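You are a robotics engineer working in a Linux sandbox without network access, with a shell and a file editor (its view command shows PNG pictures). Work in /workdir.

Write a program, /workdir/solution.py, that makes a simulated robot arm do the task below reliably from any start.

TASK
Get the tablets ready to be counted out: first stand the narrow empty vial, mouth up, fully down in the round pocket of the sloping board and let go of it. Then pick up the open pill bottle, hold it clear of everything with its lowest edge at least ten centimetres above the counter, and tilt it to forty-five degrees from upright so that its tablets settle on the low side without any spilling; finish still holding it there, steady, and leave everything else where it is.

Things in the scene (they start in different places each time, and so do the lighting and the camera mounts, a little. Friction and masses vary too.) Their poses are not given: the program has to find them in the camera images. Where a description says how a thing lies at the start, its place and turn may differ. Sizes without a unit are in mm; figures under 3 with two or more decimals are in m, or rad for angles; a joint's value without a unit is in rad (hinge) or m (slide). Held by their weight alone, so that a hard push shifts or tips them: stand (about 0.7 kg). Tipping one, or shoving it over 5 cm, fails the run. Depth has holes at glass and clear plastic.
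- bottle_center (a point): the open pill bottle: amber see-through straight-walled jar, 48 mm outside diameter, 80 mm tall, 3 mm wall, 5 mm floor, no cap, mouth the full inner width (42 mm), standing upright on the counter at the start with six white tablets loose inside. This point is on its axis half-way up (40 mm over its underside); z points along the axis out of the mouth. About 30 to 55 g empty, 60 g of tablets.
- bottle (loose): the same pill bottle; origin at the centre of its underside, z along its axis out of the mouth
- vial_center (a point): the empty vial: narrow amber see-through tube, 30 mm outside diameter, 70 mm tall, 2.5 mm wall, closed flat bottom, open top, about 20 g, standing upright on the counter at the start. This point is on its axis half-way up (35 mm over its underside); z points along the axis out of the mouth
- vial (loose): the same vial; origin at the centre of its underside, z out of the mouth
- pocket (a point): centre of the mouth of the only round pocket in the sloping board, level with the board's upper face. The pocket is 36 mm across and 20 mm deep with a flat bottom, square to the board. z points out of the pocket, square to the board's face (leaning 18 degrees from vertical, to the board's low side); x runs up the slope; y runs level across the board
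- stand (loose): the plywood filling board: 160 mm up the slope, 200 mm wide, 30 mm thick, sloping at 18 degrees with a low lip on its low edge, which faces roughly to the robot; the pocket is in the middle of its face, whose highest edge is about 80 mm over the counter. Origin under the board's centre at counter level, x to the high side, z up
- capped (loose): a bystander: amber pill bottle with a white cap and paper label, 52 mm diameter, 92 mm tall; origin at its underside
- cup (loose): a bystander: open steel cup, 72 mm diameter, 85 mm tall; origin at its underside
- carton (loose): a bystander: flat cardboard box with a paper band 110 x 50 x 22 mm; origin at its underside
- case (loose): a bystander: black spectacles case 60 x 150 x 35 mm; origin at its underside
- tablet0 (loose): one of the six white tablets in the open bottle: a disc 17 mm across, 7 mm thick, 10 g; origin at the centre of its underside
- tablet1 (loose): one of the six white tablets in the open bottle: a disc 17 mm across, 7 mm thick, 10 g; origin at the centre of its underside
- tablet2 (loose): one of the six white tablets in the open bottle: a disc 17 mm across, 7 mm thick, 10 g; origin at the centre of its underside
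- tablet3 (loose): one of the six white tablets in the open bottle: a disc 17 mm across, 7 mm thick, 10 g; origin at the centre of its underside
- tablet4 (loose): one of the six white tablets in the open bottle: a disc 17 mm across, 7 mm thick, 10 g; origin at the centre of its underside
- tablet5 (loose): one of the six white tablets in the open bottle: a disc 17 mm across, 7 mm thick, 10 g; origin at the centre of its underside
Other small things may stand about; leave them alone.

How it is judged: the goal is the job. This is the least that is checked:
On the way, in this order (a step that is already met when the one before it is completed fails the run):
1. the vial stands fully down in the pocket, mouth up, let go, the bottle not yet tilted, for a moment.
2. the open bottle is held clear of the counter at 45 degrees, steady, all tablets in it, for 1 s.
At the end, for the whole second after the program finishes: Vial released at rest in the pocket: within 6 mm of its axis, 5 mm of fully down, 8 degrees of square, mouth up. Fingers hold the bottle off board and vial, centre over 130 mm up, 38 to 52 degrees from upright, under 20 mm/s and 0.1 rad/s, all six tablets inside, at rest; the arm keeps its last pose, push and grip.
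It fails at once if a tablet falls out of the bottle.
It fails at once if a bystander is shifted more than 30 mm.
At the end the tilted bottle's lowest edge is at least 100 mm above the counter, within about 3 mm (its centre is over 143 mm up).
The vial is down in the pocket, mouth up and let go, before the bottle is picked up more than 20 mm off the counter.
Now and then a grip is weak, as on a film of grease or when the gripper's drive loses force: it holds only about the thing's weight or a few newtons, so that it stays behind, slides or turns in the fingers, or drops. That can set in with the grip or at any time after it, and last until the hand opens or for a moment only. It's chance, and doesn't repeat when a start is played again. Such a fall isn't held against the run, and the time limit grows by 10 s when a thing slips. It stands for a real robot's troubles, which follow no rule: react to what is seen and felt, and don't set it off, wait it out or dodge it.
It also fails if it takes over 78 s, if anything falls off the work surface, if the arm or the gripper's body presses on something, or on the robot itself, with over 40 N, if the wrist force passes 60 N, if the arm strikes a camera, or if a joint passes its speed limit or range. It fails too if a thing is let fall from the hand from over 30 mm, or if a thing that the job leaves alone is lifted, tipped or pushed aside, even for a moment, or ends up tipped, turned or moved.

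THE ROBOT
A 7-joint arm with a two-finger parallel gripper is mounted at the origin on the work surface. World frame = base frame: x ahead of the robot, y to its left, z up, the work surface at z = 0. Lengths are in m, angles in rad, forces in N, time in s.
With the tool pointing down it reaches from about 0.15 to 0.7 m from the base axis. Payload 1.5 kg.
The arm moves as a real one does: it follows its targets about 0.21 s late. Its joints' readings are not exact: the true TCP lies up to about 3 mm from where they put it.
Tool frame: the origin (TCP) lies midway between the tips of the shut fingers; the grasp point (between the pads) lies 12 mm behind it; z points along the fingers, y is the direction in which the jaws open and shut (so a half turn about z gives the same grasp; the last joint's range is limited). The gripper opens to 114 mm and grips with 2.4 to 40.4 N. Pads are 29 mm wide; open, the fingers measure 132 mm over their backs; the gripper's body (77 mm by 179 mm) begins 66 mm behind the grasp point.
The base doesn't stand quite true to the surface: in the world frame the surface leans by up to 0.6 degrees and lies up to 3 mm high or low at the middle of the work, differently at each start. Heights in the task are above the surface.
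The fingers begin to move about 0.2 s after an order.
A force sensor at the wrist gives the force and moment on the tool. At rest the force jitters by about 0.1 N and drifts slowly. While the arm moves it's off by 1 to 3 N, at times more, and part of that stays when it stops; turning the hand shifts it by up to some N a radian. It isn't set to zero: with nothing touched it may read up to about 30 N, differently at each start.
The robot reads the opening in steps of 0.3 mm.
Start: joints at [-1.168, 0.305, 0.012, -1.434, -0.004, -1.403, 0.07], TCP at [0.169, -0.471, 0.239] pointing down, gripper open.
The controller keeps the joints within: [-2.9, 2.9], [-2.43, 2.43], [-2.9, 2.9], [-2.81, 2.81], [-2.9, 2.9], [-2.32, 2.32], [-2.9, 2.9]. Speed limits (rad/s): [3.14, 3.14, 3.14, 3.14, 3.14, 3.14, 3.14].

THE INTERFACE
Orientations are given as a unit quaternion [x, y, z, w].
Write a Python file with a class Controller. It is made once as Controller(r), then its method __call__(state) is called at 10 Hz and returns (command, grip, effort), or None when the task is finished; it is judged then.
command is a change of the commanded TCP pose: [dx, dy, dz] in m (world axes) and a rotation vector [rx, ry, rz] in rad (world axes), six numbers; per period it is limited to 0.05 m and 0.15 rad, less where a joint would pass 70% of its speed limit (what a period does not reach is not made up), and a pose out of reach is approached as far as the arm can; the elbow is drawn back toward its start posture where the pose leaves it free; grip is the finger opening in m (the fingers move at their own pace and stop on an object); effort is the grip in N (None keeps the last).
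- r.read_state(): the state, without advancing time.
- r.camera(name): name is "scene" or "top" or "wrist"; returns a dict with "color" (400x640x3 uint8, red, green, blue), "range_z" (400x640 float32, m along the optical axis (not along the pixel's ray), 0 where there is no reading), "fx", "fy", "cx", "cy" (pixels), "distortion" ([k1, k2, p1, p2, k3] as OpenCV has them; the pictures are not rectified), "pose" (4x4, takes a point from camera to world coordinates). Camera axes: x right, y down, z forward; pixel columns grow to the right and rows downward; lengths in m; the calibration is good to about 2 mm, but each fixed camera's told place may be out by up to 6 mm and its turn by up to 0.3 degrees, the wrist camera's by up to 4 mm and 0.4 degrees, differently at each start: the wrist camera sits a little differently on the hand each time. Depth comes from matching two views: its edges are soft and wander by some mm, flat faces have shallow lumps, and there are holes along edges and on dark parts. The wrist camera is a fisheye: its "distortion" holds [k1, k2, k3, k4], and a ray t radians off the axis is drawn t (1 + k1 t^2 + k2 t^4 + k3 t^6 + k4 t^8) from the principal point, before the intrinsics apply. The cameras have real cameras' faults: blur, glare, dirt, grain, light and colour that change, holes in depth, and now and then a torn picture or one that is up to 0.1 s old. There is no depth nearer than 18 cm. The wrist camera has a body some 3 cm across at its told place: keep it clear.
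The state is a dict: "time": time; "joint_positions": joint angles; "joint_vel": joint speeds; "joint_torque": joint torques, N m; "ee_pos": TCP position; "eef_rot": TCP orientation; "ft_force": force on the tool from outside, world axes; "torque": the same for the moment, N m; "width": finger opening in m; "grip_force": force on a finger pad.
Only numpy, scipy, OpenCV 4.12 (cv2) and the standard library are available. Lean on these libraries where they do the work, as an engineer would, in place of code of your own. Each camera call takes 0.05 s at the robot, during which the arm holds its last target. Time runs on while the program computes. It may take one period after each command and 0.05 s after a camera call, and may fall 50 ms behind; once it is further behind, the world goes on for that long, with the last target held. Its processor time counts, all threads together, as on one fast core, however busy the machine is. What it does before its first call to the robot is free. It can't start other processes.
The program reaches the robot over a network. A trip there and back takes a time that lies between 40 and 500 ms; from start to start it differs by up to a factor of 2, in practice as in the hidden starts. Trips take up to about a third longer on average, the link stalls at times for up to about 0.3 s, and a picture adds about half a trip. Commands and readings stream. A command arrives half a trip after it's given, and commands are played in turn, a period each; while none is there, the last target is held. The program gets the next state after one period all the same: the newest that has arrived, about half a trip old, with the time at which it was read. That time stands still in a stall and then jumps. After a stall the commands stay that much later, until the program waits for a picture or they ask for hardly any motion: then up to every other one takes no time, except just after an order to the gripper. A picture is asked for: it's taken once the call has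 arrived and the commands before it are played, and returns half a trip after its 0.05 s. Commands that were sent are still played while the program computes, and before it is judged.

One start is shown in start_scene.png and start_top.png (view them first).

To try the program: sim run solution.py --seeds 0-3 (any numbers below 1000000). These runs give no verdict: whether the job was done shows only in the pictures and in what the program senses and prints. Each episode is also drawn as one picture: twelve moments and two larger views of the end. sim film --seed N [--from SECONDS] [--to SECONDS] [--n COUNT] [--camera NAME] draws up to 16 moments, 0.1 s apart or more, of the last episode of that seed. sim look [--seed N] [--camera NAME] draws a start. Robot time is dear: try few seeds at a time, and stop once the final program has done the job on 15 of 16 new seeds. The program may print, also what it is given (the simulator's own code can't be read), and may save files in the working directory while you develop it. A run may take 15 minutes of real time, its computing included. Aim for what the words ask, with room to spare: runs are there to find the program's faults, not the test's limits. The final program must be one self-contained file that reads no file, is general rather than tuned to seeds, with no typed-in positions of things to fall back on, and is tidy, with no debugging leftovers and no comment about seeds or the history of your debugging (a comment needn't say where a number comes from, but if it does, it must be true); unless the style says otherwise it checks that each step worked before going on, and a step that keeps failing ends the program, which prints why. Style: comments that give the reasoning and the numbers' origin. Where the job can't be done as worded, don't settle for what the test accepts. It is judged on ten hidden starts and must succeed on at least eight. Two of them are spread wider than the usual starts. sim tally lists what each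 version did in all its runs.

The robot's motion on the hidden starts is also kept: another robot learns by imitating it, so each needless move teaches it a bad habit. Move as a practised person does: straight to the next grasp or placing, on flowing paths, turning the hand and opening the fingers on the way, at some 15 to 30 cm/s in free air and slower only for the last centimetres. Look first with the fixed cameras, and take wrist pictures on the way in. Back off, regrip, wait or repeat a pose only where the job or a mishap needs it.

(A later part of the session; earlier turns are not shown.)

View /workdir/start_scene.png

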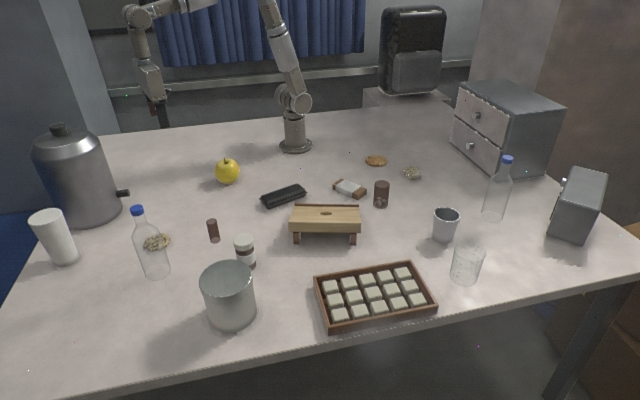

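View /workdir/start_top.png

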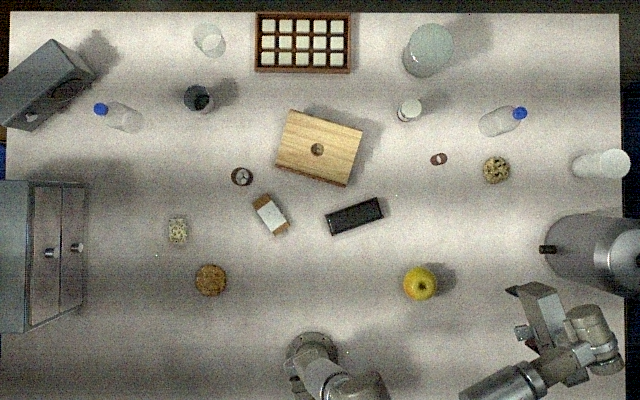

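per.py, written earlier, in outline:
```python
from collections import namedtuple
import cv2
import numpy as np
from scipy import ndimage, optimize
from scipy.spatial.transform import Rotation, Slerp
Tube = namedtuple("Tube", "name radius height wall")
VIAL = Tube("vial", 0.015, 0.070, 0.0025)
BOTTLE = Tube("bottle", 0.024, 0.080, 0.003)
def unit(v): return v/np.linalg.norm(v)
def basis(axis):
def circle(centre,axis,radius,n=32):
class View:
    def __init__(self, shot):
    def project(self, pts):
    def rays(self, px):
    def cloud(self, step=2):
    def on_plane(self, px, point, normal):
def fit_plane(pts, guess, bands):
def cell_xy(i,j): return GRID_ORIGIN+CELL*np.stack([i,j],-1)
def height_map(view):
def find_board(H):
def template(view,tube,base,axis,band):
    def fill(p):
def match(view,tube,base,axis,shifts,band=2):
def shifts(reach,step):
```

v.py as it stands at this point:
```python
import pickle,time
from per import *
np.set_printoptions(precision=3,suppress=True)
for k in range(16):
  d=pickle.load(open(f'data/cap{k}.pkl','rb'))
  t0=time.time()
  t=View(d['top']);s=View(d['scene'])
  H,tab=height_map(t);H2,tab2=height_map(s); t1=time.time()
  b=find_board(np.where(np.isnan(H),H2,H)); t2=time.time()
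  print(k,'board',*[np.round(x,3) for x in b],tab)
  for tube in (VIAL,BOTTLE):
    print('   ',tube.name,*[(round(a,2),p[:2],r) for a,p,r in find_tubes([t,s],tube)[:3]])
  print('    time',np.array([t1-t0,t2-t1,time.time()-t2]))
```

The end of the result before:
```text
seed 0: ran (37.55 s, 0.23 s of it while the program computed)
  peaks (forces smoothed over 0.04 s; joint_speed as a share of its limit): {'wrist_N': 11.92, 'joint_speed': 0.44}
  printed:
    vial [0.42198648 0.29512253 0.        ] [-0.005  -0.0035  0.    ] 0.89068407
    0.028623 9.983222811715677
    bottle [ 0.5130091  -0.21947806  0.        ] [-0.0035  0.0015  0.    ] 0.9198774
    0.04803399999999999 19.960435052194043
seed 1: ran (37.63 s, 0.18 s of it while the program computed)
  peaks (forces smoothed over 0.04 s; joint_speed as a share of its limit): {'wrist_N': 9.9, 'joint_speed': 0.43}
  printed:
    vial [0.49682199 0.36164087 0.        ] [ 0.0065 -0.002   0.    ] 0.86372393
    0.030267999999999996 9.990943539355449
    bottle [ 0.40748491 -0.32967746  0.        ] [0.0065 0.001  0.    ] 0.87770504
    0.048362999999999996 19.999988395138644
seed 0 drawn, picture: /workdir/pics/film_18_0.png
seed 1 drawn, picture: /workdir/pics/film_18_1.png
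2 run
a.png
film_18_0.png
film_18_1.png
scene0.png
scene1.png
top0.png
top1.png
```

```bash
cd /workdir; ls data | grep ex; cat > v.py <<'E'
import pickle,sys
from per import *
np.set_printoptions(precision=4,suppress=True,linewidth=200)
log,pics=pickle.load(open('data/ex0.pkl','rb'))
names=['vial0','vial2','vialshut','p100','p50off','p30','bottle2','bottleshut','lifted','tilted']
im=[pics[n][0]['color'][...,::-1] for n in names]
cv2.imwrite('pics/a.png',np.vstack([np.hstack(im[i:i+2]) for i in range(0,10,2)]))
im=[np.where(pics[n][0]['range_z'][...,None]>0,pics[n][0]['color'][...,::-1],np.uint8([255,0,0])) for n in names]
cv2.imwrite('pics/b.png',cv2.resize(np.vstack([np.hstack(im[i:i+2]) for i in range(0,10,2)]),None,fx=.6,fy=.6))
for i,(st,p,q,tag) in enumerate(log):
  if tag in('touch','close','open') or i%3==0 and tag in('tovial','down','carry','lift','tilt'): print(tag,round(st['time'],2),p,((st['ee_pos']-p)*1000).round(1),(st['ft_force']).round(1),round(st['width'],4),round(st['grip_force'],1))
E
python3 v.py
```

View /workdir/pics/a.png

View /workdir/pics/b.png

View /workdir/pics/film_18_0.png

```text
ex0.pkl
ex1.pkl
tovial 0.0 [ 0.1728 -0.4696  0.2337] [-0.2 -0.6  4.6] [  7.2  14.  -23.5] 0.1142 0.0
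tovial 0.83 [ 0.1864 -0.4279  0.2189] [-13.8 -43.3  18.9] [  6.7  13.8 -23. ] 0.1138 0.0
tovial 1.13 [ 0.2124 -0.3481  0.2168] [-35.7 -97.3   8. ] [  7.   14.  -23.9] 0.0832 0.0
tovial 1.43 [ 0.2384 -0.2683  0.2147] [ -37.2 -107.2    5. ] [  6.2  13.2 -24. ] 0.0651 0.0
tovial 1.73 [ 0.2644 -0.1884  0.2126] [ -36.1 -107.4    5. ] [  5.5  14.7 -23.6] 0.0651 0.0
tovial 2.03 [ 0.2904 -0.1086  0.2105] [ -35.3 -107.     5. ] [  4.8  14.  -23.4] 0.0651 0.0
tovial 2.33 [ 0.3165 -0.0287  0.2085] [ -35.2 -107.     4.9] [  3.1  14.4 -23.4] 0.0651 0.0
tovial 2.63 [0.3425 0.0511 0.2064] [ -35.3 -107.2    5.2] [  2.2  12.1 -23.4] 0.0651 0.0
tovial 2.93 [0.3685 0.131  0.2043] [ -39.  -107.5    4. ] [  1.4  12.  -23.4] 0.0651 0.0
tovial 3.23 [0.3945 0.2108 0.2022] [ -38.4 -108.1    4.4] [  1.3  10.  -24.1] 0.0651 0.0
tovial 3.53 [0.4169 0.2796 0.1921] [-34.3 -97.4  12.9] [  1.3   9.7 -24.9] 0.0651 0.0
tovial 3.83 [0.422  0.2951 0.1438] [-14.2 -40.6  55.1] [  1.6   8.7 -22.8] 0.0651 0.0
tovial 4.13 [0.422  0.2951 0.115 ] [-3.1 -3.5 49.8] [  1.    7.1 -23.4] 0.0651 0.0
tovial 4.62 [0.422  0.2951 0.115 ] [-2.9 -0.4  3.1] [  0.3   8.  -23.7] 0.0651 0.0
down 5.1 [0.4216 0.2948 0.1126] [-4.4 -1.2  1.6] [  0.3   8.1 -23.8] 0.0651 0.0
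down 5.58 [0.4183 0.2925 0.0905] [ 0.2  2.3 23.7] [  0.3   8.  -23.3] 0.0651 0.0
down 5.88 [0.417  0.2916 0.0606] [-0.2  2.2 38.5] [  0.5   7.5 -22.7] 0.0651 0.0
down 6.18 [0.417  0.2916 0.0414] [-3.1  0.1 29. ] [  0.2   8.  -22.9] 0.0651 0.0
down 6.48 [0.417  0.2916 0.04  ] [-3.7 -0.3  7. ] [  0.1   7.9 -23.7] 0.0651 0.0
close 6.68 [0.417  0.2916 0.04  ] [-3.8  0.   1.5] [  1.    8.1 -23.4] 0.0651 0.0
close 6.96 [0.417  0.2916 0.04  ] [-5.3 -0.3 -0.4] [  0.4   8.  -23.4] 0.0651 0.0
close 7.06 [0.417  0.2916 0.04  ] [-5.3 -0.9 -0.6] [  0.4   8.1 -23.5] 0.0651 0.0
close 7.16 [0.417  0.2916 0.04  ] [-4.8 -0.9 -0.4] [  0.5   8.4 -23.2] 0.0645 0.0
close 7.26 [0.417  0.2916 0.04  ] [-4.3 -0.7 -0.1] [  0.4   8.3 -23.6] 0.0563 0.0
close 7.36 [0.417  0.2916 0.04  ] [-4.  -0.6  0. ] [  0.6   8.1 -23.6] 0.0454 0.0
close 7.46 [0.417  0.2916 0.04  ] [-3.9 -0.5  0.1] [  0.4   8.2 -23.5] 0.0342 0.0
close 7.56 [0.417  0.2916 0.04  ] [-3.8 -0.4  0.2] [  0.6   8.1 -23.6] 0.0286 10.0
close 7.66 [0.417  0.2916 0.04  ] [-3.7 -0.4  0.2] [  0.6   8.2 -23.7] 0.0286 10.0
close 7.76 [0.417  0.2916 0.04  ] [-3.7 -0.4  0.2] [  0.6   8.2 -23.8] 0.0286 10.0
close 7.86 [0.417  0.2916 0.04  ] [-3.7 -0.4  0.2] [  0.6   8.1 -23.8] 0.0286 10.0
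close 7.96 [0.417  0.2916 0.04  ] [-3.7 -0.4  0.2] [  0.6   8.2 -23.8] 0.0286 10.0
carry 8.33 [0.417  0.2916 0.055 ] [ -3.6  -0.3 -14.7] [  0.6   8.  -23.8] 0.0286 10.0
carry 8.63 [0.417  0.2916 0.11  ] [ -4.6  -1.1 -63.6] [  0.6   7.2 -25. ] 0.0286 10.0
carry 8.93 [0.4204 0.2873 0.1652] [ -6.8   4.  -74.4] [ -0.8   8.1 -23.6] 0.0286 10.0
carry 9.23 [0.4514 0.2484 0.182 ] [-35.8  41.6 -34.7] [  0.2   8.6 -23.9] 0.0286 10.0
carry 9.53 [0.4926 0.1965 0.1845] [-57.4  66.   -6.2] [  0.    8.7 -24.2] 0.0286 10.0
carry 9.83 [0.5339 0.1447 0.187 ] [-62.3  74.4  -1.9] [  0.7  10.5 -24.2] 0.0286 10.0
carry 10.13 [0.5576 0.1148 0.1884] [-46.5  54.9   1.6] [  1.7  11.9 -26.3] 0.0286 10.0
carry 10.43 [0.5586 0.1135 0.1884] [-15.6  10.1   3. ] [  2.7  12.1 -25. ] 0.0286 10.0
carry 10.73 [0.5583 0.1136 0.186 ] [-5.2 -0.5  3.5] [  2.6  12.3 -25.3] 0.0286 10.0
carry 11.26 [0.5551 0.1145 0.1637] [ 1.1  1.  25.3] [  2.2  12.4 -24.8] 0.0286 10.0
carry 11.56 [0.5514 0.1155 0.1385] [ 1.9 -1.2 33.8] [  2.2  12.3 -24.9] 0.0286 10.0
carry 11.86 [0.5506 0.1157 0.1331] [-1.5 -2.  12.9] [  2.1  12.1 -25. ] 0.0286 10.0
carry 12.16 [0.5506 0.1157 0.1331] [-3.3 -0.6  1.6] [  2.6  12.6 -25.4] 0.0286 10.0
carry 12.64 [0.5642 0.112  0.1279] [-17.2   3.9   5.4] [  2.5  12.7 -25. ] 0.0286 10.0
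carry 12.94 [0.5791 0.1079 0.122 ] [-24.6   4.3   6.7] [  2.4  12.4 -25.1] 0.0286 10.0
carry 13.24 [0.5795 0.1078 0.1219] [-8.2  0.4  1.6] [  2.6  12.6 -25.5] 0.0286 10.0
carry 13.54 [0.5791 0.1054 0.1212] [-3.5  1.6  1. ] [  2.3  12.7 -25.2] 0.0286 10.0
carry 14.03 [0.5754 0.0841 0.115 ] [ 1.2 22.8  7.2] [  2.2  12.6 -25.3] 0.0286 10.0
carry 14.32 [0.5715 0.0618 0.1086] [ 2.2 29.5  6.9] [  2.7  12.9 -25.3] 0.0286 10.0
carry 14.62 [0.5709 0.0584 0.1076] [-1.8  8.8  2.6] [  2.4  12.2 -25.3] 0.0286 10.0
carry 14.93 [0.5709 0.0584 0.1076] [-3.3 -1.   0.6] [  2.7  12.4 -25.3] 0.0286 10.0
touch 15.03 [0.5712 0.0583 0.1066] [-3.8 -0.9  1.5] [  2.5  12.4 -25.2] 0.0286 10.0
touch 15.12 [0.5715 0.0582 0.1057] [-4.2 -0.5  2.4] [  2.4  12.5 -25.1] 0.0286 10.0
touch 15.22 [0.5718 0.0581 0.1047] [-4.6  0.5  3.2] [  2.6  12.6 -25. ] 0.0286 10.0
touch 15.32 [0.5721 0.058  0.1038] [-4.8  1.8  4. ] [  2.2  13.  -25.4] 0.0286 10.0
touch 15.43 [0.5724 0.0579 0.1028] [-4.7  1.2  4.9] [  2.8  12.4 -25.1] 0.0286 10.0
touch 15.53 [0.5726 0.0579 0.1019] [-4.6  0.7  5.8] [  2.4  12.4 -25.3] 0.0286 10.0
touch 15.62 [0.5729 0.0578 0.1009] [-4.4  0.3  6.5] [  3.   12.6 -25. ] 0.0286 10.0
touch 15.72 [0.5732 0.0577 0.1   ] [-4.5  0.1  6.1] [  2.9  12.5 -25. ] 0.0286 10.0
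touch 15.82 [0.5735 0.0576 0.099 ] [-4.6 -0.   5.3] [  2.6  12.6 -25.2] 0.0286 10.0
touch 15.93 [0.5738 0.0575 0.0981] [-4.7 -0.1  4.7] [  2.7  12.7 -25.5] 0.0286 10.0
touch 16.02 [0.5741 0.0575 0.0971] [-4.7 -0.1  4.4] [  2.7  12.3 -25.1] 0.0286 10.0
touch 16.12 [0.5744 0.0574 0.0962] [-4.8 -0.1  4.2] [  2.7  12.5 -25.3] 0.0286 10.0
touch 16.23 [0.5747 0.0573 0.0952] [-4.8 -0.1  4.1] [  2.7  12.5 -25.2] 0.0286 10.0
touch 16.32 [0.575  0.0572 0.0943] [-4.8 -0.1  4. ] [  2.5  12.4 -25. ] 0.0286 10.0
touch 16.4 [0.5753 0.0571 0.0933] [-4.9 -0.   4.3] [  2.2  12.3 -25.1] 0.0286 10.0
touch 16.52 [0.5756 0.0571 0.0924] [-4.8 -0.1  4. ] [  2.6  12.7 -25. ] 0.0286 10.0
touch 16.62 [0.5759 0.057  0.0914] [-4.8 -0.   4. ] [  2.6  12.6 -25.3] 0.0286 10.0
touch 16.73 [0.5762 0.0569 0.0905] [-4.8 -0.   4.1] [  2.5  12.8 -25.3] 0.0286 10.0
touch 16.82 [0.5765 0.0568 0.0895] [-4.8 -0.   4.2] [  2.7  12.6 -25. ] 0.0286 10.0
touch 16.93 [0.5768 0.0567 0.0886] [-4.8 -0.   4.2] [  2.8  12.4 -25.2] 0.0286 10.0
touch 17.02 [0.5771 0.0566 0.0876] [-4.8 -0.   4.2] [  2.5  12.4 -24.9] 0.0286 10.0
touch 17.12 [0.5771 0.0566 0.0876] [-4.5 -0.   4.1] [ -0.3  13.1 -19.4] 0.0286 10.0
touch 17.23 [0.5771 0.0566 0.0876] [-3.5 -0.2  4.1] [ -0.2  12.7 -17.7] 0.0286 10.0
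touch 17.32 [0.5771 0.0566 0.0876] [-2.7 -0.4  4. ] [ -0.9  12.9 -15.6] 0.0286 10.0
touch 17.43 [0.5771 0.0566 0.0876] [-2.2 -0.5  4. ] [ -1.1  12.8 -14.6] 0.0286 10.0
touch 17.52 [0.5771 0.0566 0.0876] [-2.  -0.5  4. ] [ -1.2  12.8 -14.3] 0.0286 10.0
touch 17.62 [0.5771 0.0566 0.0876] [-1.9 -0.6  4. ] [ -1.2  12.8 -14.3] 0.0286 10.0
touch 17.73 [0.5771 0.0566 0.0876] [-1.9 -0.6  4. ] [ -1.4  12.9 -14.3] 0.0286 10.0
touch 17.82 [0.5771 0.0566 0.0876] [-1.9 -0.6  4. ] [ -1.2  12.8 -14.2] 0.0286 10.0
open 21.93 [0.417  0.2916 0.04  ] [-3.6 -0.3  0.6] [  0.6   8.3 -23.4] 0.0286 10.0
open 22.02 [0.417  0.2916 0.04  ] [-3.8 -0.5  0.3] [  0.5   8.3 -23.6] 0.0286 10.0
open 22.12 [0.417  0.2916 0.04  ] [-3.9 -0.6  0.2] [  0.5   8.1 -22.7] 0.0286 10.0
open 22.23 [0.417  0.2916 0.04  ] [-4.  -0.7  0.1] [  0.7   8.4 -22.4] 0.029 1.7
open 22.32 [0.417  0.2916 0.04  ] [-4.5 -1.1 -0.3] [  0.5   8.3 -23.4] 0.0365 0.0
open 22.43 [0.417  0.2916 0.04  ] [-4.7 -1.3 -0.5] [  0.6   8.3 -23.4] 0.0474 0.0
open 22.52 [0.417  0.2916 0.04  ] [-4.7 -1.3 -0.6] [  0.5   8.2 -23.5] 0.0586 0.0
open 22.62 [0.417  0.2916 0.04  ] [-4.3 -0.9 -0.3] [  0.4   8.  -23.5] 0.0642 0.0
open 22.73 [0.417  0.2916 0.04  ] [-4.  -0.7 -0. ] [  0.4   8.  -23.6] 0.0648 0.0
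open 22.82 [0.417  0.2916 0.04  ] [-3.8 -0.5  0.1] [  0.6   8.5 -23.7] 0.0651 0.0
down 27.85 [ 0.5113 -0.2187  0.1101] [-1.9 -1.2 14.7] [  2.6  13.1 -23.4] 0.0829 0.0
down 28.15 [ 0.5095 -0.218   0.0802] [-0.9 -1.5 36.8] [  3.2  13.2 -24. ] 0.0829 0.0
down 28.45 [ 0.5095 -0.218   0.0502] [-2.8 -0.6 40.3] [  2.   12.9 -23.4] 0.0829 0.0
down 28.75 [ 0.5095 -0.218   0.0336] [-3.5 -0.5 26.4] [  2.1  12.8 -23.1] 0.0829 0.0
down 29.05 [ 0.5095 -0.218   0.033 ] [-3.7 -0.4  5.4] [  2.8  13.3 -23.5] 0.0829 0.0
close 29.25 [ 0.5095 -0.218   0.033 ] [-3.6 -0.4  1.3] [  2.6  13.2 -23.5] 0.0829 0.0
close 29.52 [ 0.5095 -0.218   0.033 ] [-3.7 -0.4  0.1] [  2.7  13.3 -23.6] 0.0829 0.0
close 29.62 [ 0.5095 -0.218   0.033 ] [-3.7 -0.4 -0.1] [  2.8  13.3 -23.6] 0.0829 0.0
close 29.73 [ 0.5095 -0.218   0.033 ] [-3.8 -0.3 -0.3] [  2.8  13.2 -23.5] 0.0826 0.0
close 29.82 [ 0.5095 -0.218   0.033 ] [-3.9 -0.3 -0.6] [  2.8  13.4 -23.3] 0.0744 0.0
close 29.93 [ 0.5095 -0.218   0.033 ] [-4.  -0.3 -0.9] [  2.9  13.3 -23.6] 0.0635 0.0
close 30.02 [ 0.5095 -0.218   0.033 ] [-4.  -0.2 -1.2] [  2.8  13.5 -23.3] 0.052 0.1
close 30.12 [ 0.5095 -0.218   0.033 ] [-3.9 -0.2 -1.3] [  2.7  13.4 -22.1] 0.048 20.0
close 30.15 [ 0.5095 -0.218   0.033 ] [-3.9 -0.2 -1.2] [  2.7  13.1 -22.3] 0.048 20.0
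close 30.15 [ 0.5095 -0.218   0.033 ] [-3.9 -0.2 -1.2] [  2.7  13.1 -22.3] 0.048 20.0
close 30.43 [ 0.5095 -0.218   0.033 ] [-4.2 -0.2 -0.8] [  2.9  13.1 -24.5] 0.048 20.0
close 30.52 [ 0.5095 -0.218   0.033 ] [-4.  -0.3 -0.4] [  2.8  13.  -24.3] 0.048 20.0
lift 31.07 [ 0.5095 -0.218   0.0442] [ -3.6  -0.4 -11. ] [  2.9  13.1 -24.2] 0.048 20.0
lift 31.37 [ 0.5095 -0.218   0.0855] [ -6.1   0.6 -47.3] [  2.3  13.1 -25.1] 0.048 20.0
lift 31.67 [ 0.5095 -0.218   0.1305] [ -3.   -0.6 -58.4] [  3.8  13.2 -24.5] 0.048 20.0
lift 31.97 [ 0.5095 -0.218   0.1755] [ -3.   -0.6 -59.2] [  2.3  13.3 -24.5] 0.048 20.0
lift 32.27 [ 0.5095 -0.218   0.1995] [ -3.1  -0.6 -38.4] [  3.   12.8 -24.8] 0.048 20.0
lift 32.57 [ 0.5095 -0.218   0.2   ] [-3.3 -0.5 -6.8] [  2.7  13.1 -23.9] 0.048 20.0
lift 32.87 [ 0.5095 -0.218   0.2   ] [-3.7 -0.3 -0.5] [  2.9  13.1 -24.4] 0.048 20.0
tilt 33.35 [ 0.5095 -0.218   0.2   ] [-3.5 -0.4  0.6] [  3.2  12.9 -24.8] 0.048 20.0
tilt 33.65 [ 0.5095 -0.218   0.2   ] [-3.5 -0.8  1.1] [  3.8  12.9 -24.5] 0.048 20.0
tilt 33.95 [ 0.5095 -0.218   0.2   ] [-3.2 -0.7  1.1] [  3.3  12.9 -25. ] 0.048 20.0
tilt 34.25 [ 0.5095 -0.218   0.2   ] [-4.1 -3.1  0.4] [  3.5  12.3 -26.9] 0.048 20.0
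tilt 34.55 [ 0.5095 -0.218   0.2   ] [-5.5 -3.9  0.7] [  3.9  12.7 -27.3] 0.048 20.0
tilt 34.85 [ 0.5095 -0.218   0.2   ] [-4.1 -1.2  1.8] [  4.5  12.6 -27.7] 0.048 20.0
tilt 35.15 [ 0.5095 -0.218   0.2   ] [-3.8 -0.5  1.7] [  4.6  12.1 -27.8] 0.048 20.0
tilt 35.45 [ 0.5095 -0.218   0.2   ] [-4.2 -0.2 -0.3] [  4.3  12.3 -27.6] 0.048 20.0
tilt 35.75 [ 0.5095 -0.218   0.2   ] [-4.9  0.  -1.4] [  4.4  12.4 -27.7] 0.048 20.0
```

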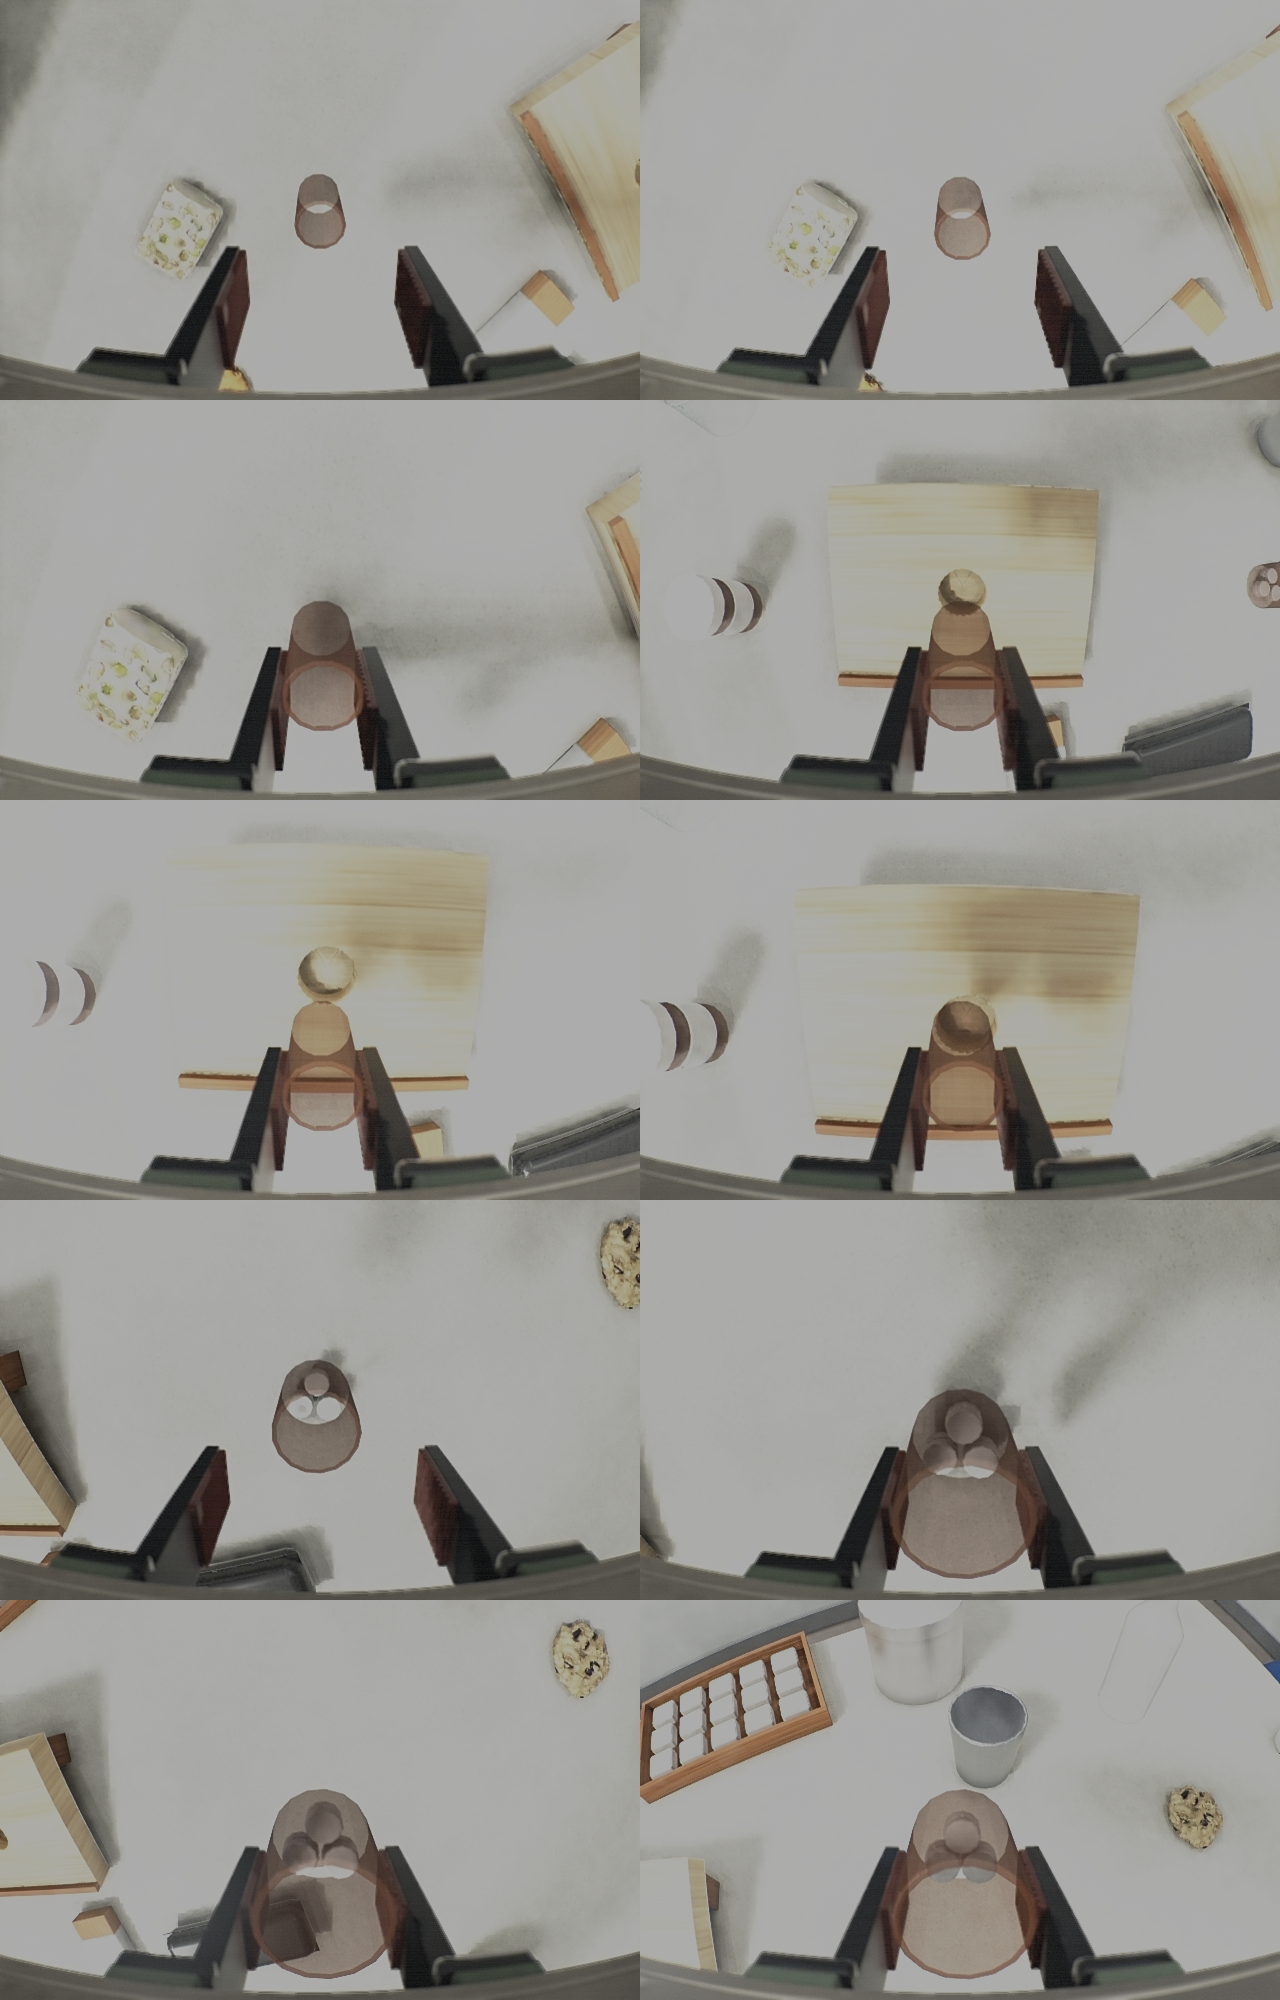

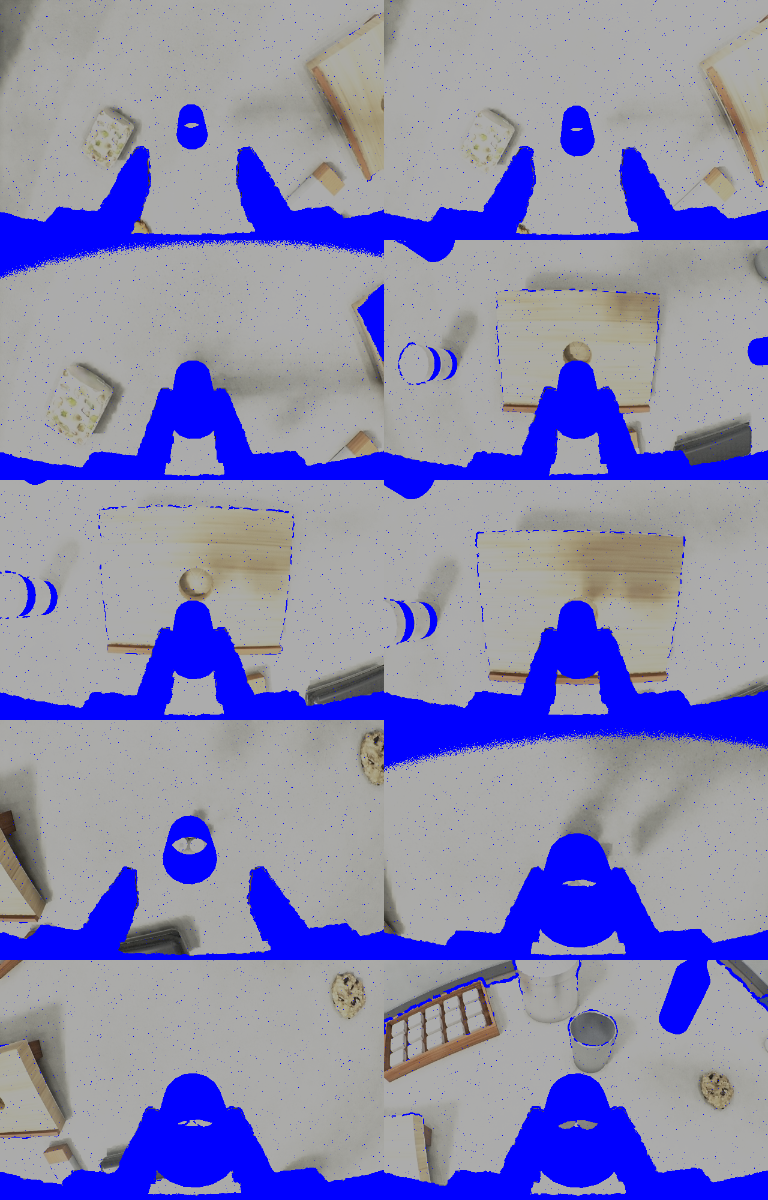

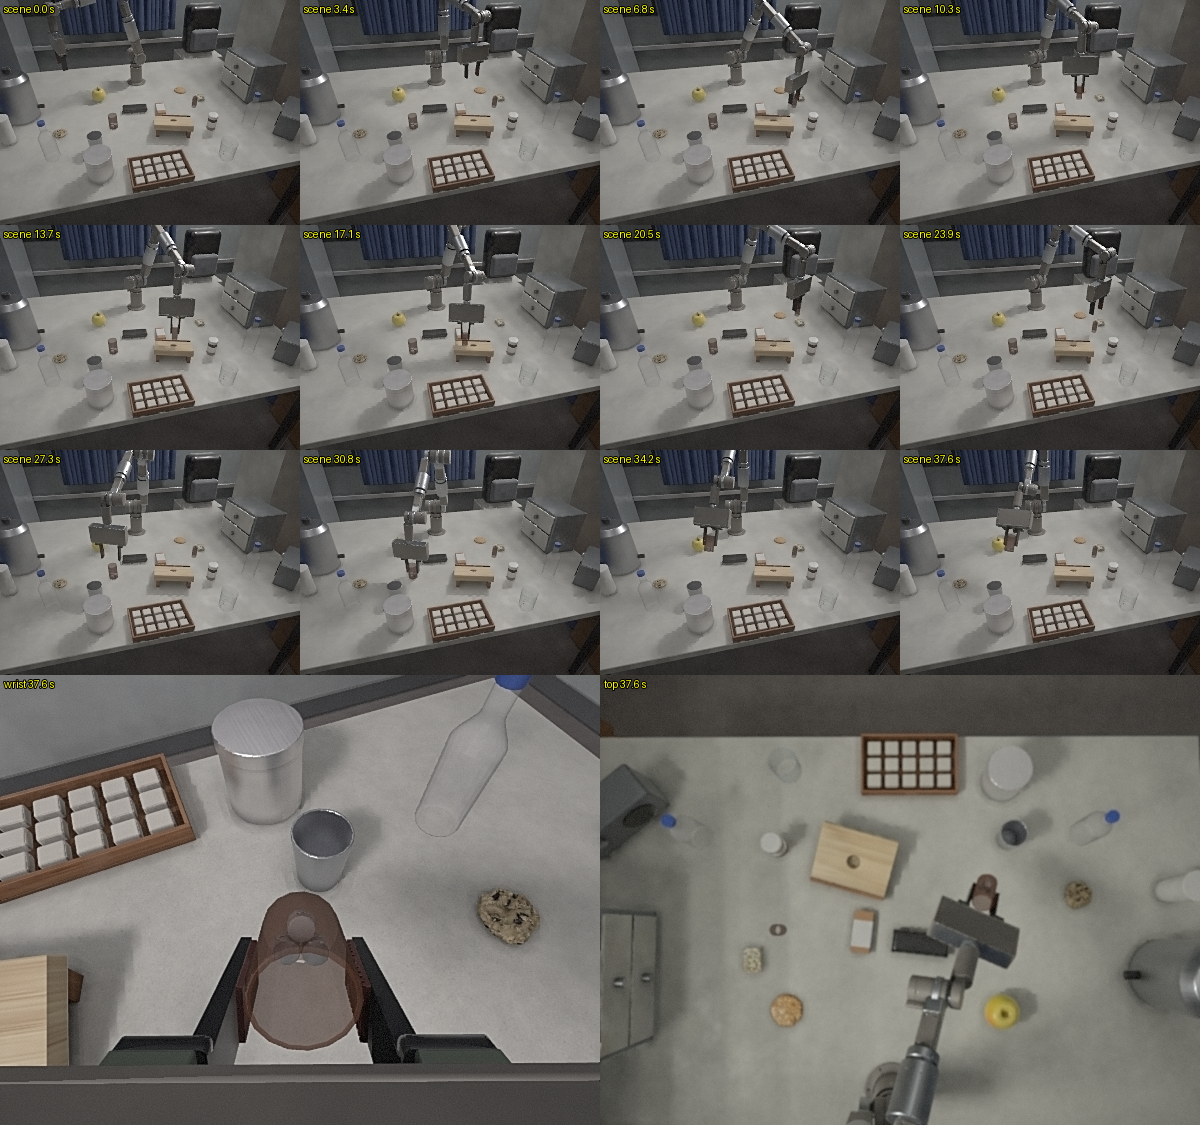

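```bash
cd /workdir; cat > v.py <<'E'
import pickle,sys
from per import *
np.set_printoptions(precision=4,suppress=True,linewidth=200)
rows=[]
for e in (0,1):
  log,pics=pickle.load(open(f'data/ex{e}.pkl','rb'))
  c,n,pv,pb=pics['info']; row=[]
  for name in ('vial0','vial1','vial2','vialopen','bottle0','bottle1','bottle2','bottleopen'):
    v=View(pics[name][0]); tube=VIAL if 'vial' in name else BOTTLE; p=(pv if tube is VIAL else pb).copy()
    P=v.cloud(4); P=P[np.linalg.norm(P[:,:2]-p[:2],axis=1)<.12]; t=fit_plane(P,[0,0,0],(.015,.006,.003)); p[2]=t@[p[0],p[1],1]
    S=shifts(.02,.00025); r=match(v,tube,p,UP,S,5); print(name,v.t,p+S[r.argmax()],round(r.max(),3),t)
  for name in ('p100','p50off'):
    v=View(pics[name][0]); P=v.cloud(2); P=P[(np.linalg.norm(P-c,axis=1)<.065)&(np.linalg.norm(P-c,axis=1)>.03)]
    g=-n[:2]/n[2]; pl=fit_plane(P,[*g,c[2]-g@c[:2]],(.015,.006,.003)); nn=unit(np.r_[-pl[:2],1]); cc=np.r_[c[:2],pl@[c[0],c[1],1]]
    print(name,n,nn,np.degrees(np.arccos(nn[2])),cc)
    a=unit(UP-nn*nn[2]); b=np.cross(nn,a); k=np.arange(-80,81)*.0005
    G=cc-k[:,None,None]*a-k[None,:,None]*b; px=v.project(G).astype(np.float32)
    col=cv2.remap(v.color,px,None,cv2.INTER_LINEAR); d=cv2.remap(v.depth,px,None,cv2.INTER_NEAREST); res=d-(G-v.t)@v.R[:,2]
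    im=cv2.applyColorMap(np.clip((res+.004)/.028*255,0,255).astype(np.uint8),cv2.COLORMAP_TURBO); im[d==0]=0
    row+=[col[...,::-1],im]
  rows.append(np.hstack(row))
  for i,(st,p,q,tag) in enumerate(log):
    if tag=='touch' and log[i+1][3]!='touch': print('touch',st['ee_pos'],(st['ee_pos']-cc)@nn)
    if tag=='close' and log[i+1][3]!='close': print('grasp',st['ee_pos'],st['ee_pos']-p,(Rotation.from_quat(st['eef_rot'])*Rotation.from_quat(q).inv()).as_rotvec())
cv2.imwrite('pics/a.png',cv2.resize(np.vstack(rows),None,fx=2,fy=2))
E
python3 v.py
```

View /workdir/pics/a.png

```text
vial0 [0.4847 0.3404 0.3018] [0.4187 0.2936 0.0061] 0.912 [-0.0048  0.0119  0.0046]
vial1 [0.4844 0.3415 0.2813] [0.4187 0.2936 0.0061] 0.927 [-0.0048  0.012   0.0045]
vial2 [0.4836 0.3412 0.2788] [0.4187 0.2936 0.006 ] 0.919 [-0.0052  0.0117  0.0048]
vialopen [0.4781 0.3394 0.205 ] [0.4197 0.2934 0.0059] 0.956 [-0.0046  0.011   0.0046]
bottle0 [ 0.5836 -0.2523  0.3046] [ 0.5105 -0.2182  0.0032] 0.911 [0.0023 0.0103 0.0043]
bottle1 [ 0.5844 -0.2501  0.2912] [ 0.5105 -0.2185  0.0032] 0.913 [0.0023 0.0105 0.0043]
bottle2 [ 0.5842 -0.251   0.2875] [ 0.5103 -0.2182  0.0032] 0.908 [0.0026 0.0106 0.0042]
bottleopen [ 0.5805 -0.2495  0.1982] [ 0.5105 -0.2192  0.003 ] 0.923 [0.0016 0.0111 0.0046]
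p100 [-0.2982  0.0812  0.9511] [-0.3059  0.0793  0.9488] 18.421908094487105 [0.6004 0.1021 0.0608]
p50off [-0.2982  0.0812  0.9511] [-0.3051  0.0783  0.9491] 18.35891335224749 [0.6004 0.1021 0.0607]
grasp [0.4133 0.2912 0.0402] [-0.0037 -0.0004  0.0002] [-0.0061 -0.0013 -0.0037]
touch [0.5753 0.0561 0.0916] 0.03343677279337514
grasp [ 0.5055 -0.2183  0.0326] [-0.004  -0.0003 -0.0004] [-0.0039  0.0058 -0.0034]
vial0 [0.5594 0.4064 0.3032] [0.5031 0.3596 0.0017] 0.847 [-0.0109  0.0018  0.0064]
vial1 [0.5598 0.4068 0.2837] [0.5036 0.3596 0.0016] 0.862 [-0.0108  0.0022  0.0062]
vial2 [0.5589 0.4064 0.2806] [0.5036 0.3599 0.0016] 0.857 [-0.0108  0.0018  0.0063]
vialopen [0.566  0.4049 0.2074] [0.5043 0.3599 0.0012] 0.895 [-0.0106  0.0011  0.0061]
bottle0 [ 0.4674 -0.383   0.3115] [ 0.4147 -0.3297  0.0032] 0.857 [-0.0074  0.0005  0.0063]
bottle1 [ 0.4685 -0.3816  0.2937] [ 0.4147 -0.3299  0.0031] 0.861 [-0.0071  0.0005  0.0061]
bottle2 [ 0.469  -0.3815  0.2895] [ 0.415  -0.3294  0.003 ] 0.862 [-0.0073  0.0007  0.0062]
bottleopen [ 0.4751 -0.3805  0.2006] [ 0.4147 -0.3299  0.0025] 0.902 [-0.0075  0.0008  0.0058]
p100 [-0.2954 -0.0908  0.9511] [-0.2973 -0.0857  0.9509] 18.02674339322155 [0.571  0.0712 0.0549]
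p50off [-0.2954 -0.0908  0.9511] [-0.2978 -0.0859  0.9508] 18.05577037103814 [0.571  0.0712 0.0545]
grasp [0.502  0.3575 0.0419] [-0.0013 -0.0021  0.0019] [-0.0008 -0.0055 -0.0023]
touch [0.5761 0.0178 0.0926] 0.03931676997373043
grasp [ 0.4127 -0.3307  0.0348] [-0.0013 -0.002   0.0018] [-0.0055 -0.0006 -0.0024]
```

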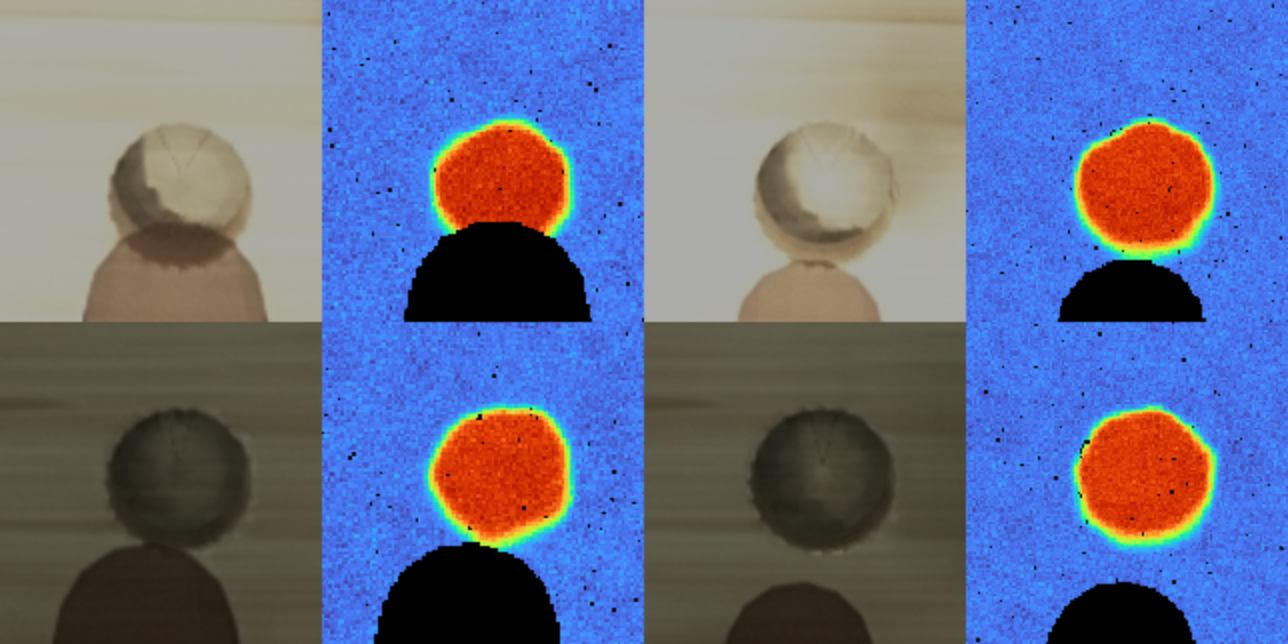

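```bash
cd /workdir; cat > v.py <<'E'
import pickle,sys
from per import *
np.set_printoptions(precision=4,suppress=True,linewidth=200)
for k in range(5):
  d=pickle.load(open(f'data/cap{k}.pkl','rb')); print(d['state']['ee_pos'],d['state2']['ee_pos'])
Q=[];P=[]
for e in (0,1):
  log,pics=pickle.load(open(f'data/ex{e}.pkl','rb'))
  for i,(st,p,q,tag) in enumerate(log):
    Q.append(st['joint_positions']);P.append(np.r_[st['ee_pos'],Rotation.from_quat(st['eef_rot']).as_matrix()[:,2]])
    if i==len(log)-1 or log[i+1][3]!=tag: print(tag,st['ee_pos'],st['joint_positions'])
Q=np.array(Q);P=np.array(P)
def fk(q,L):
    R=Rotation.identity(len(q));p=np.zeros((len(q),3))
    for j,(ax,l) in enumerate(zip([[0,0,1],[0,1,0],[0,0,1],[0,-1,0],[0,0,1],[0,-1,0],[0,0,1]],[L[0],L[1],0,L[2],0,L[3],0])):
        R=R*Rotation.from_rotvec(q[:,j,None]*ax); p=p+R.apply([0,0,l])
        if j==2: p=p+R.apply([L[4],0,0])
        if j==3: p=p+R.apply([L[5],0,0])
    return p
r=optimize.least_squares(lambda L:(fk(Q,L)-P[:,:3]).ravel(),[.3,.4,.4,.3,0,0]);print(r.x,np.abs(r.fun).max())
H,_=height_map(View(pics['top'][0]));H2,_=height_map(View(pics['scene'][0]))
f=lambda H:cv2.resize(cv2.applyColorMap(np.clip(np.nan_to_num(H,nan=-1)/.3*255+10,0,255).astype(np.uint8),cv2.COLORMAP_TURBO)[::-1,::-1],None,fx=3,fy=3,interpolation=0)
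cv2.imwrite('pics/a.png',np.vstack([f(H),f(H2)]))
E
python3 v.py
```

View /workdir/pics/a.png

```text
[ 0.1726 -0.4702  0.2382] [ 0.1727 -0.4702  0.2383]
[ 0.1721 -0.4685  0.2365] [ 0.1723 -0.4684  0.2365]
[ 0.1702 -0.4685  0.2365] [ 0.1695 -0.4688  0.2366]
[ 0.1707 -0.4683  0.2365] [ 0.17   -0.4685  0.2365]
[ 0.1725 -0.4698  0.2382] [ 0.1728 -0.4698  0.2383]
tovial [0.4174 0.2938 0.1145] [ 0.3608  0.3806  0.4307 -1.6932 -0.1802 -1.112   0.2384]
down [0.4133 0.2913 0.0433] [ 0.5048  0.4683  0.2408 -1.7675 -0.1417 -0.9256  0.1999]
close [0.4133 0.2912 0.0402] [ 0.5751  0.4815  0.1468 -1.7536 -0.0924 -0.916   0.1554]
carry [0.5676 0.0573 0.1082] [ 0.3463  0.4077 -0.1327 -1.7399 -0.151  -0.7304  0.6027]
touch [0.5753 0.0561 0.0916] [ 0.3321  0.4379 -0.1232 -1.748  -0.1591 -0.6845  0.6011]
back [0.4135 0.2914 0.0412] [ 0.6255  0.4886  0.0786 -1.7398 -0.0534 -0.9177  0.121 ]
open [0.4132 0.2911 0.0401] [ 0.6473  0.494   0.049  -1.7358 -0.0363 -0.9157  0.106 ]
tobottle [ 0.5093 -0.2198  0.124 ] [-0.2275  0.5384 -0.1798 -1.4285  0.0924 -1.188  -0.0095]
down [ 0.5059 -0.2184  0.0355] [-0.2822  0.609  -0.0925 -1.5647  0.057  -0.9735  0.0177]
close [ 0.5055 -0.2183  0.0326] [-0.3053  0.6061 -0.0577 -1.574   0.033  -0.9666  0.0362]
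lift [ 0.5058 -0.2183  0.1995] [-0.3408  0.443  -0.0046 -1.3436 -0.0036 -1.3581  0.0638]
tilt [ 0.5047 -0.218   0.1987] [-0.0426  0.0859 -0.2755 -2.1357 -0.3342 -0.1548  0.4126]
tovial [0.4947 0.3588 0.1162] [ 0.4273  0.5912  0.4199 -1.3523 -0.2469 -1.2475  0.2345]
down [0.502  0.3576 0.0443] [ 0.5205  0.6765  0.2532 -1.3962 -0.1827 -1.0878  0.1776]
close [0.502  0.3575 0.0419] [ 0.568   0.6853  0.1767 -1.3837 -0.1312 -1.0802  0.1401]
carry [0.568  0.0164 0.1098] [ 0.0721  0.3711 -0.0352 -1.7511  0.1352 -0.7143 -0.3415]
touch [0.5761 0.0178 0.0926] [ 0.0599  0.4027 -0.0163 -1.7583  0.1294 -0.6686 -0.342 ]
back [0.5021 0.3576 0.0433] [ 0.6053  0.6906  0.1159 -1.37   -0.0883 -1.0819  0.1092]
open [0.5013 0.357  0.0414] [ 0.618   0.6946  0.0949 -1.3691 -0.0736 -1.0791  0.0987]
tobottle [ 0.4063 -0.3317  0.1261] [-0.4535  0.4813 -0.2398 -1.5237  0.116  -1.1484 -0.0319]
down [ 0.4127 -0.3308  0.0368] [-0.5232  0.569  -0.1256 -1.6375  0.0787 -0.9363  0.007 ]
close [ 0.4127 -0.3307  0.0348] [-0.5529  0.5627 -0.0822 -1.6476  0.0495 -0.9296  0.0306]
lift [ 0.4126 -0.3306  0.2013] [-0.5899  0.3911 -0.0292 -1.4172  0.0072 -1.33    0.0641]
tilt [ 0.4127 -0.3307  0.202 ] [-0.3835  0.0163 -0.1907 -2.2161 -0.5608 -0.145   0.6356]
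[0.217  0.4487 0.3725 0.3319 0.0006 0.0119] 0.052314351087065
```

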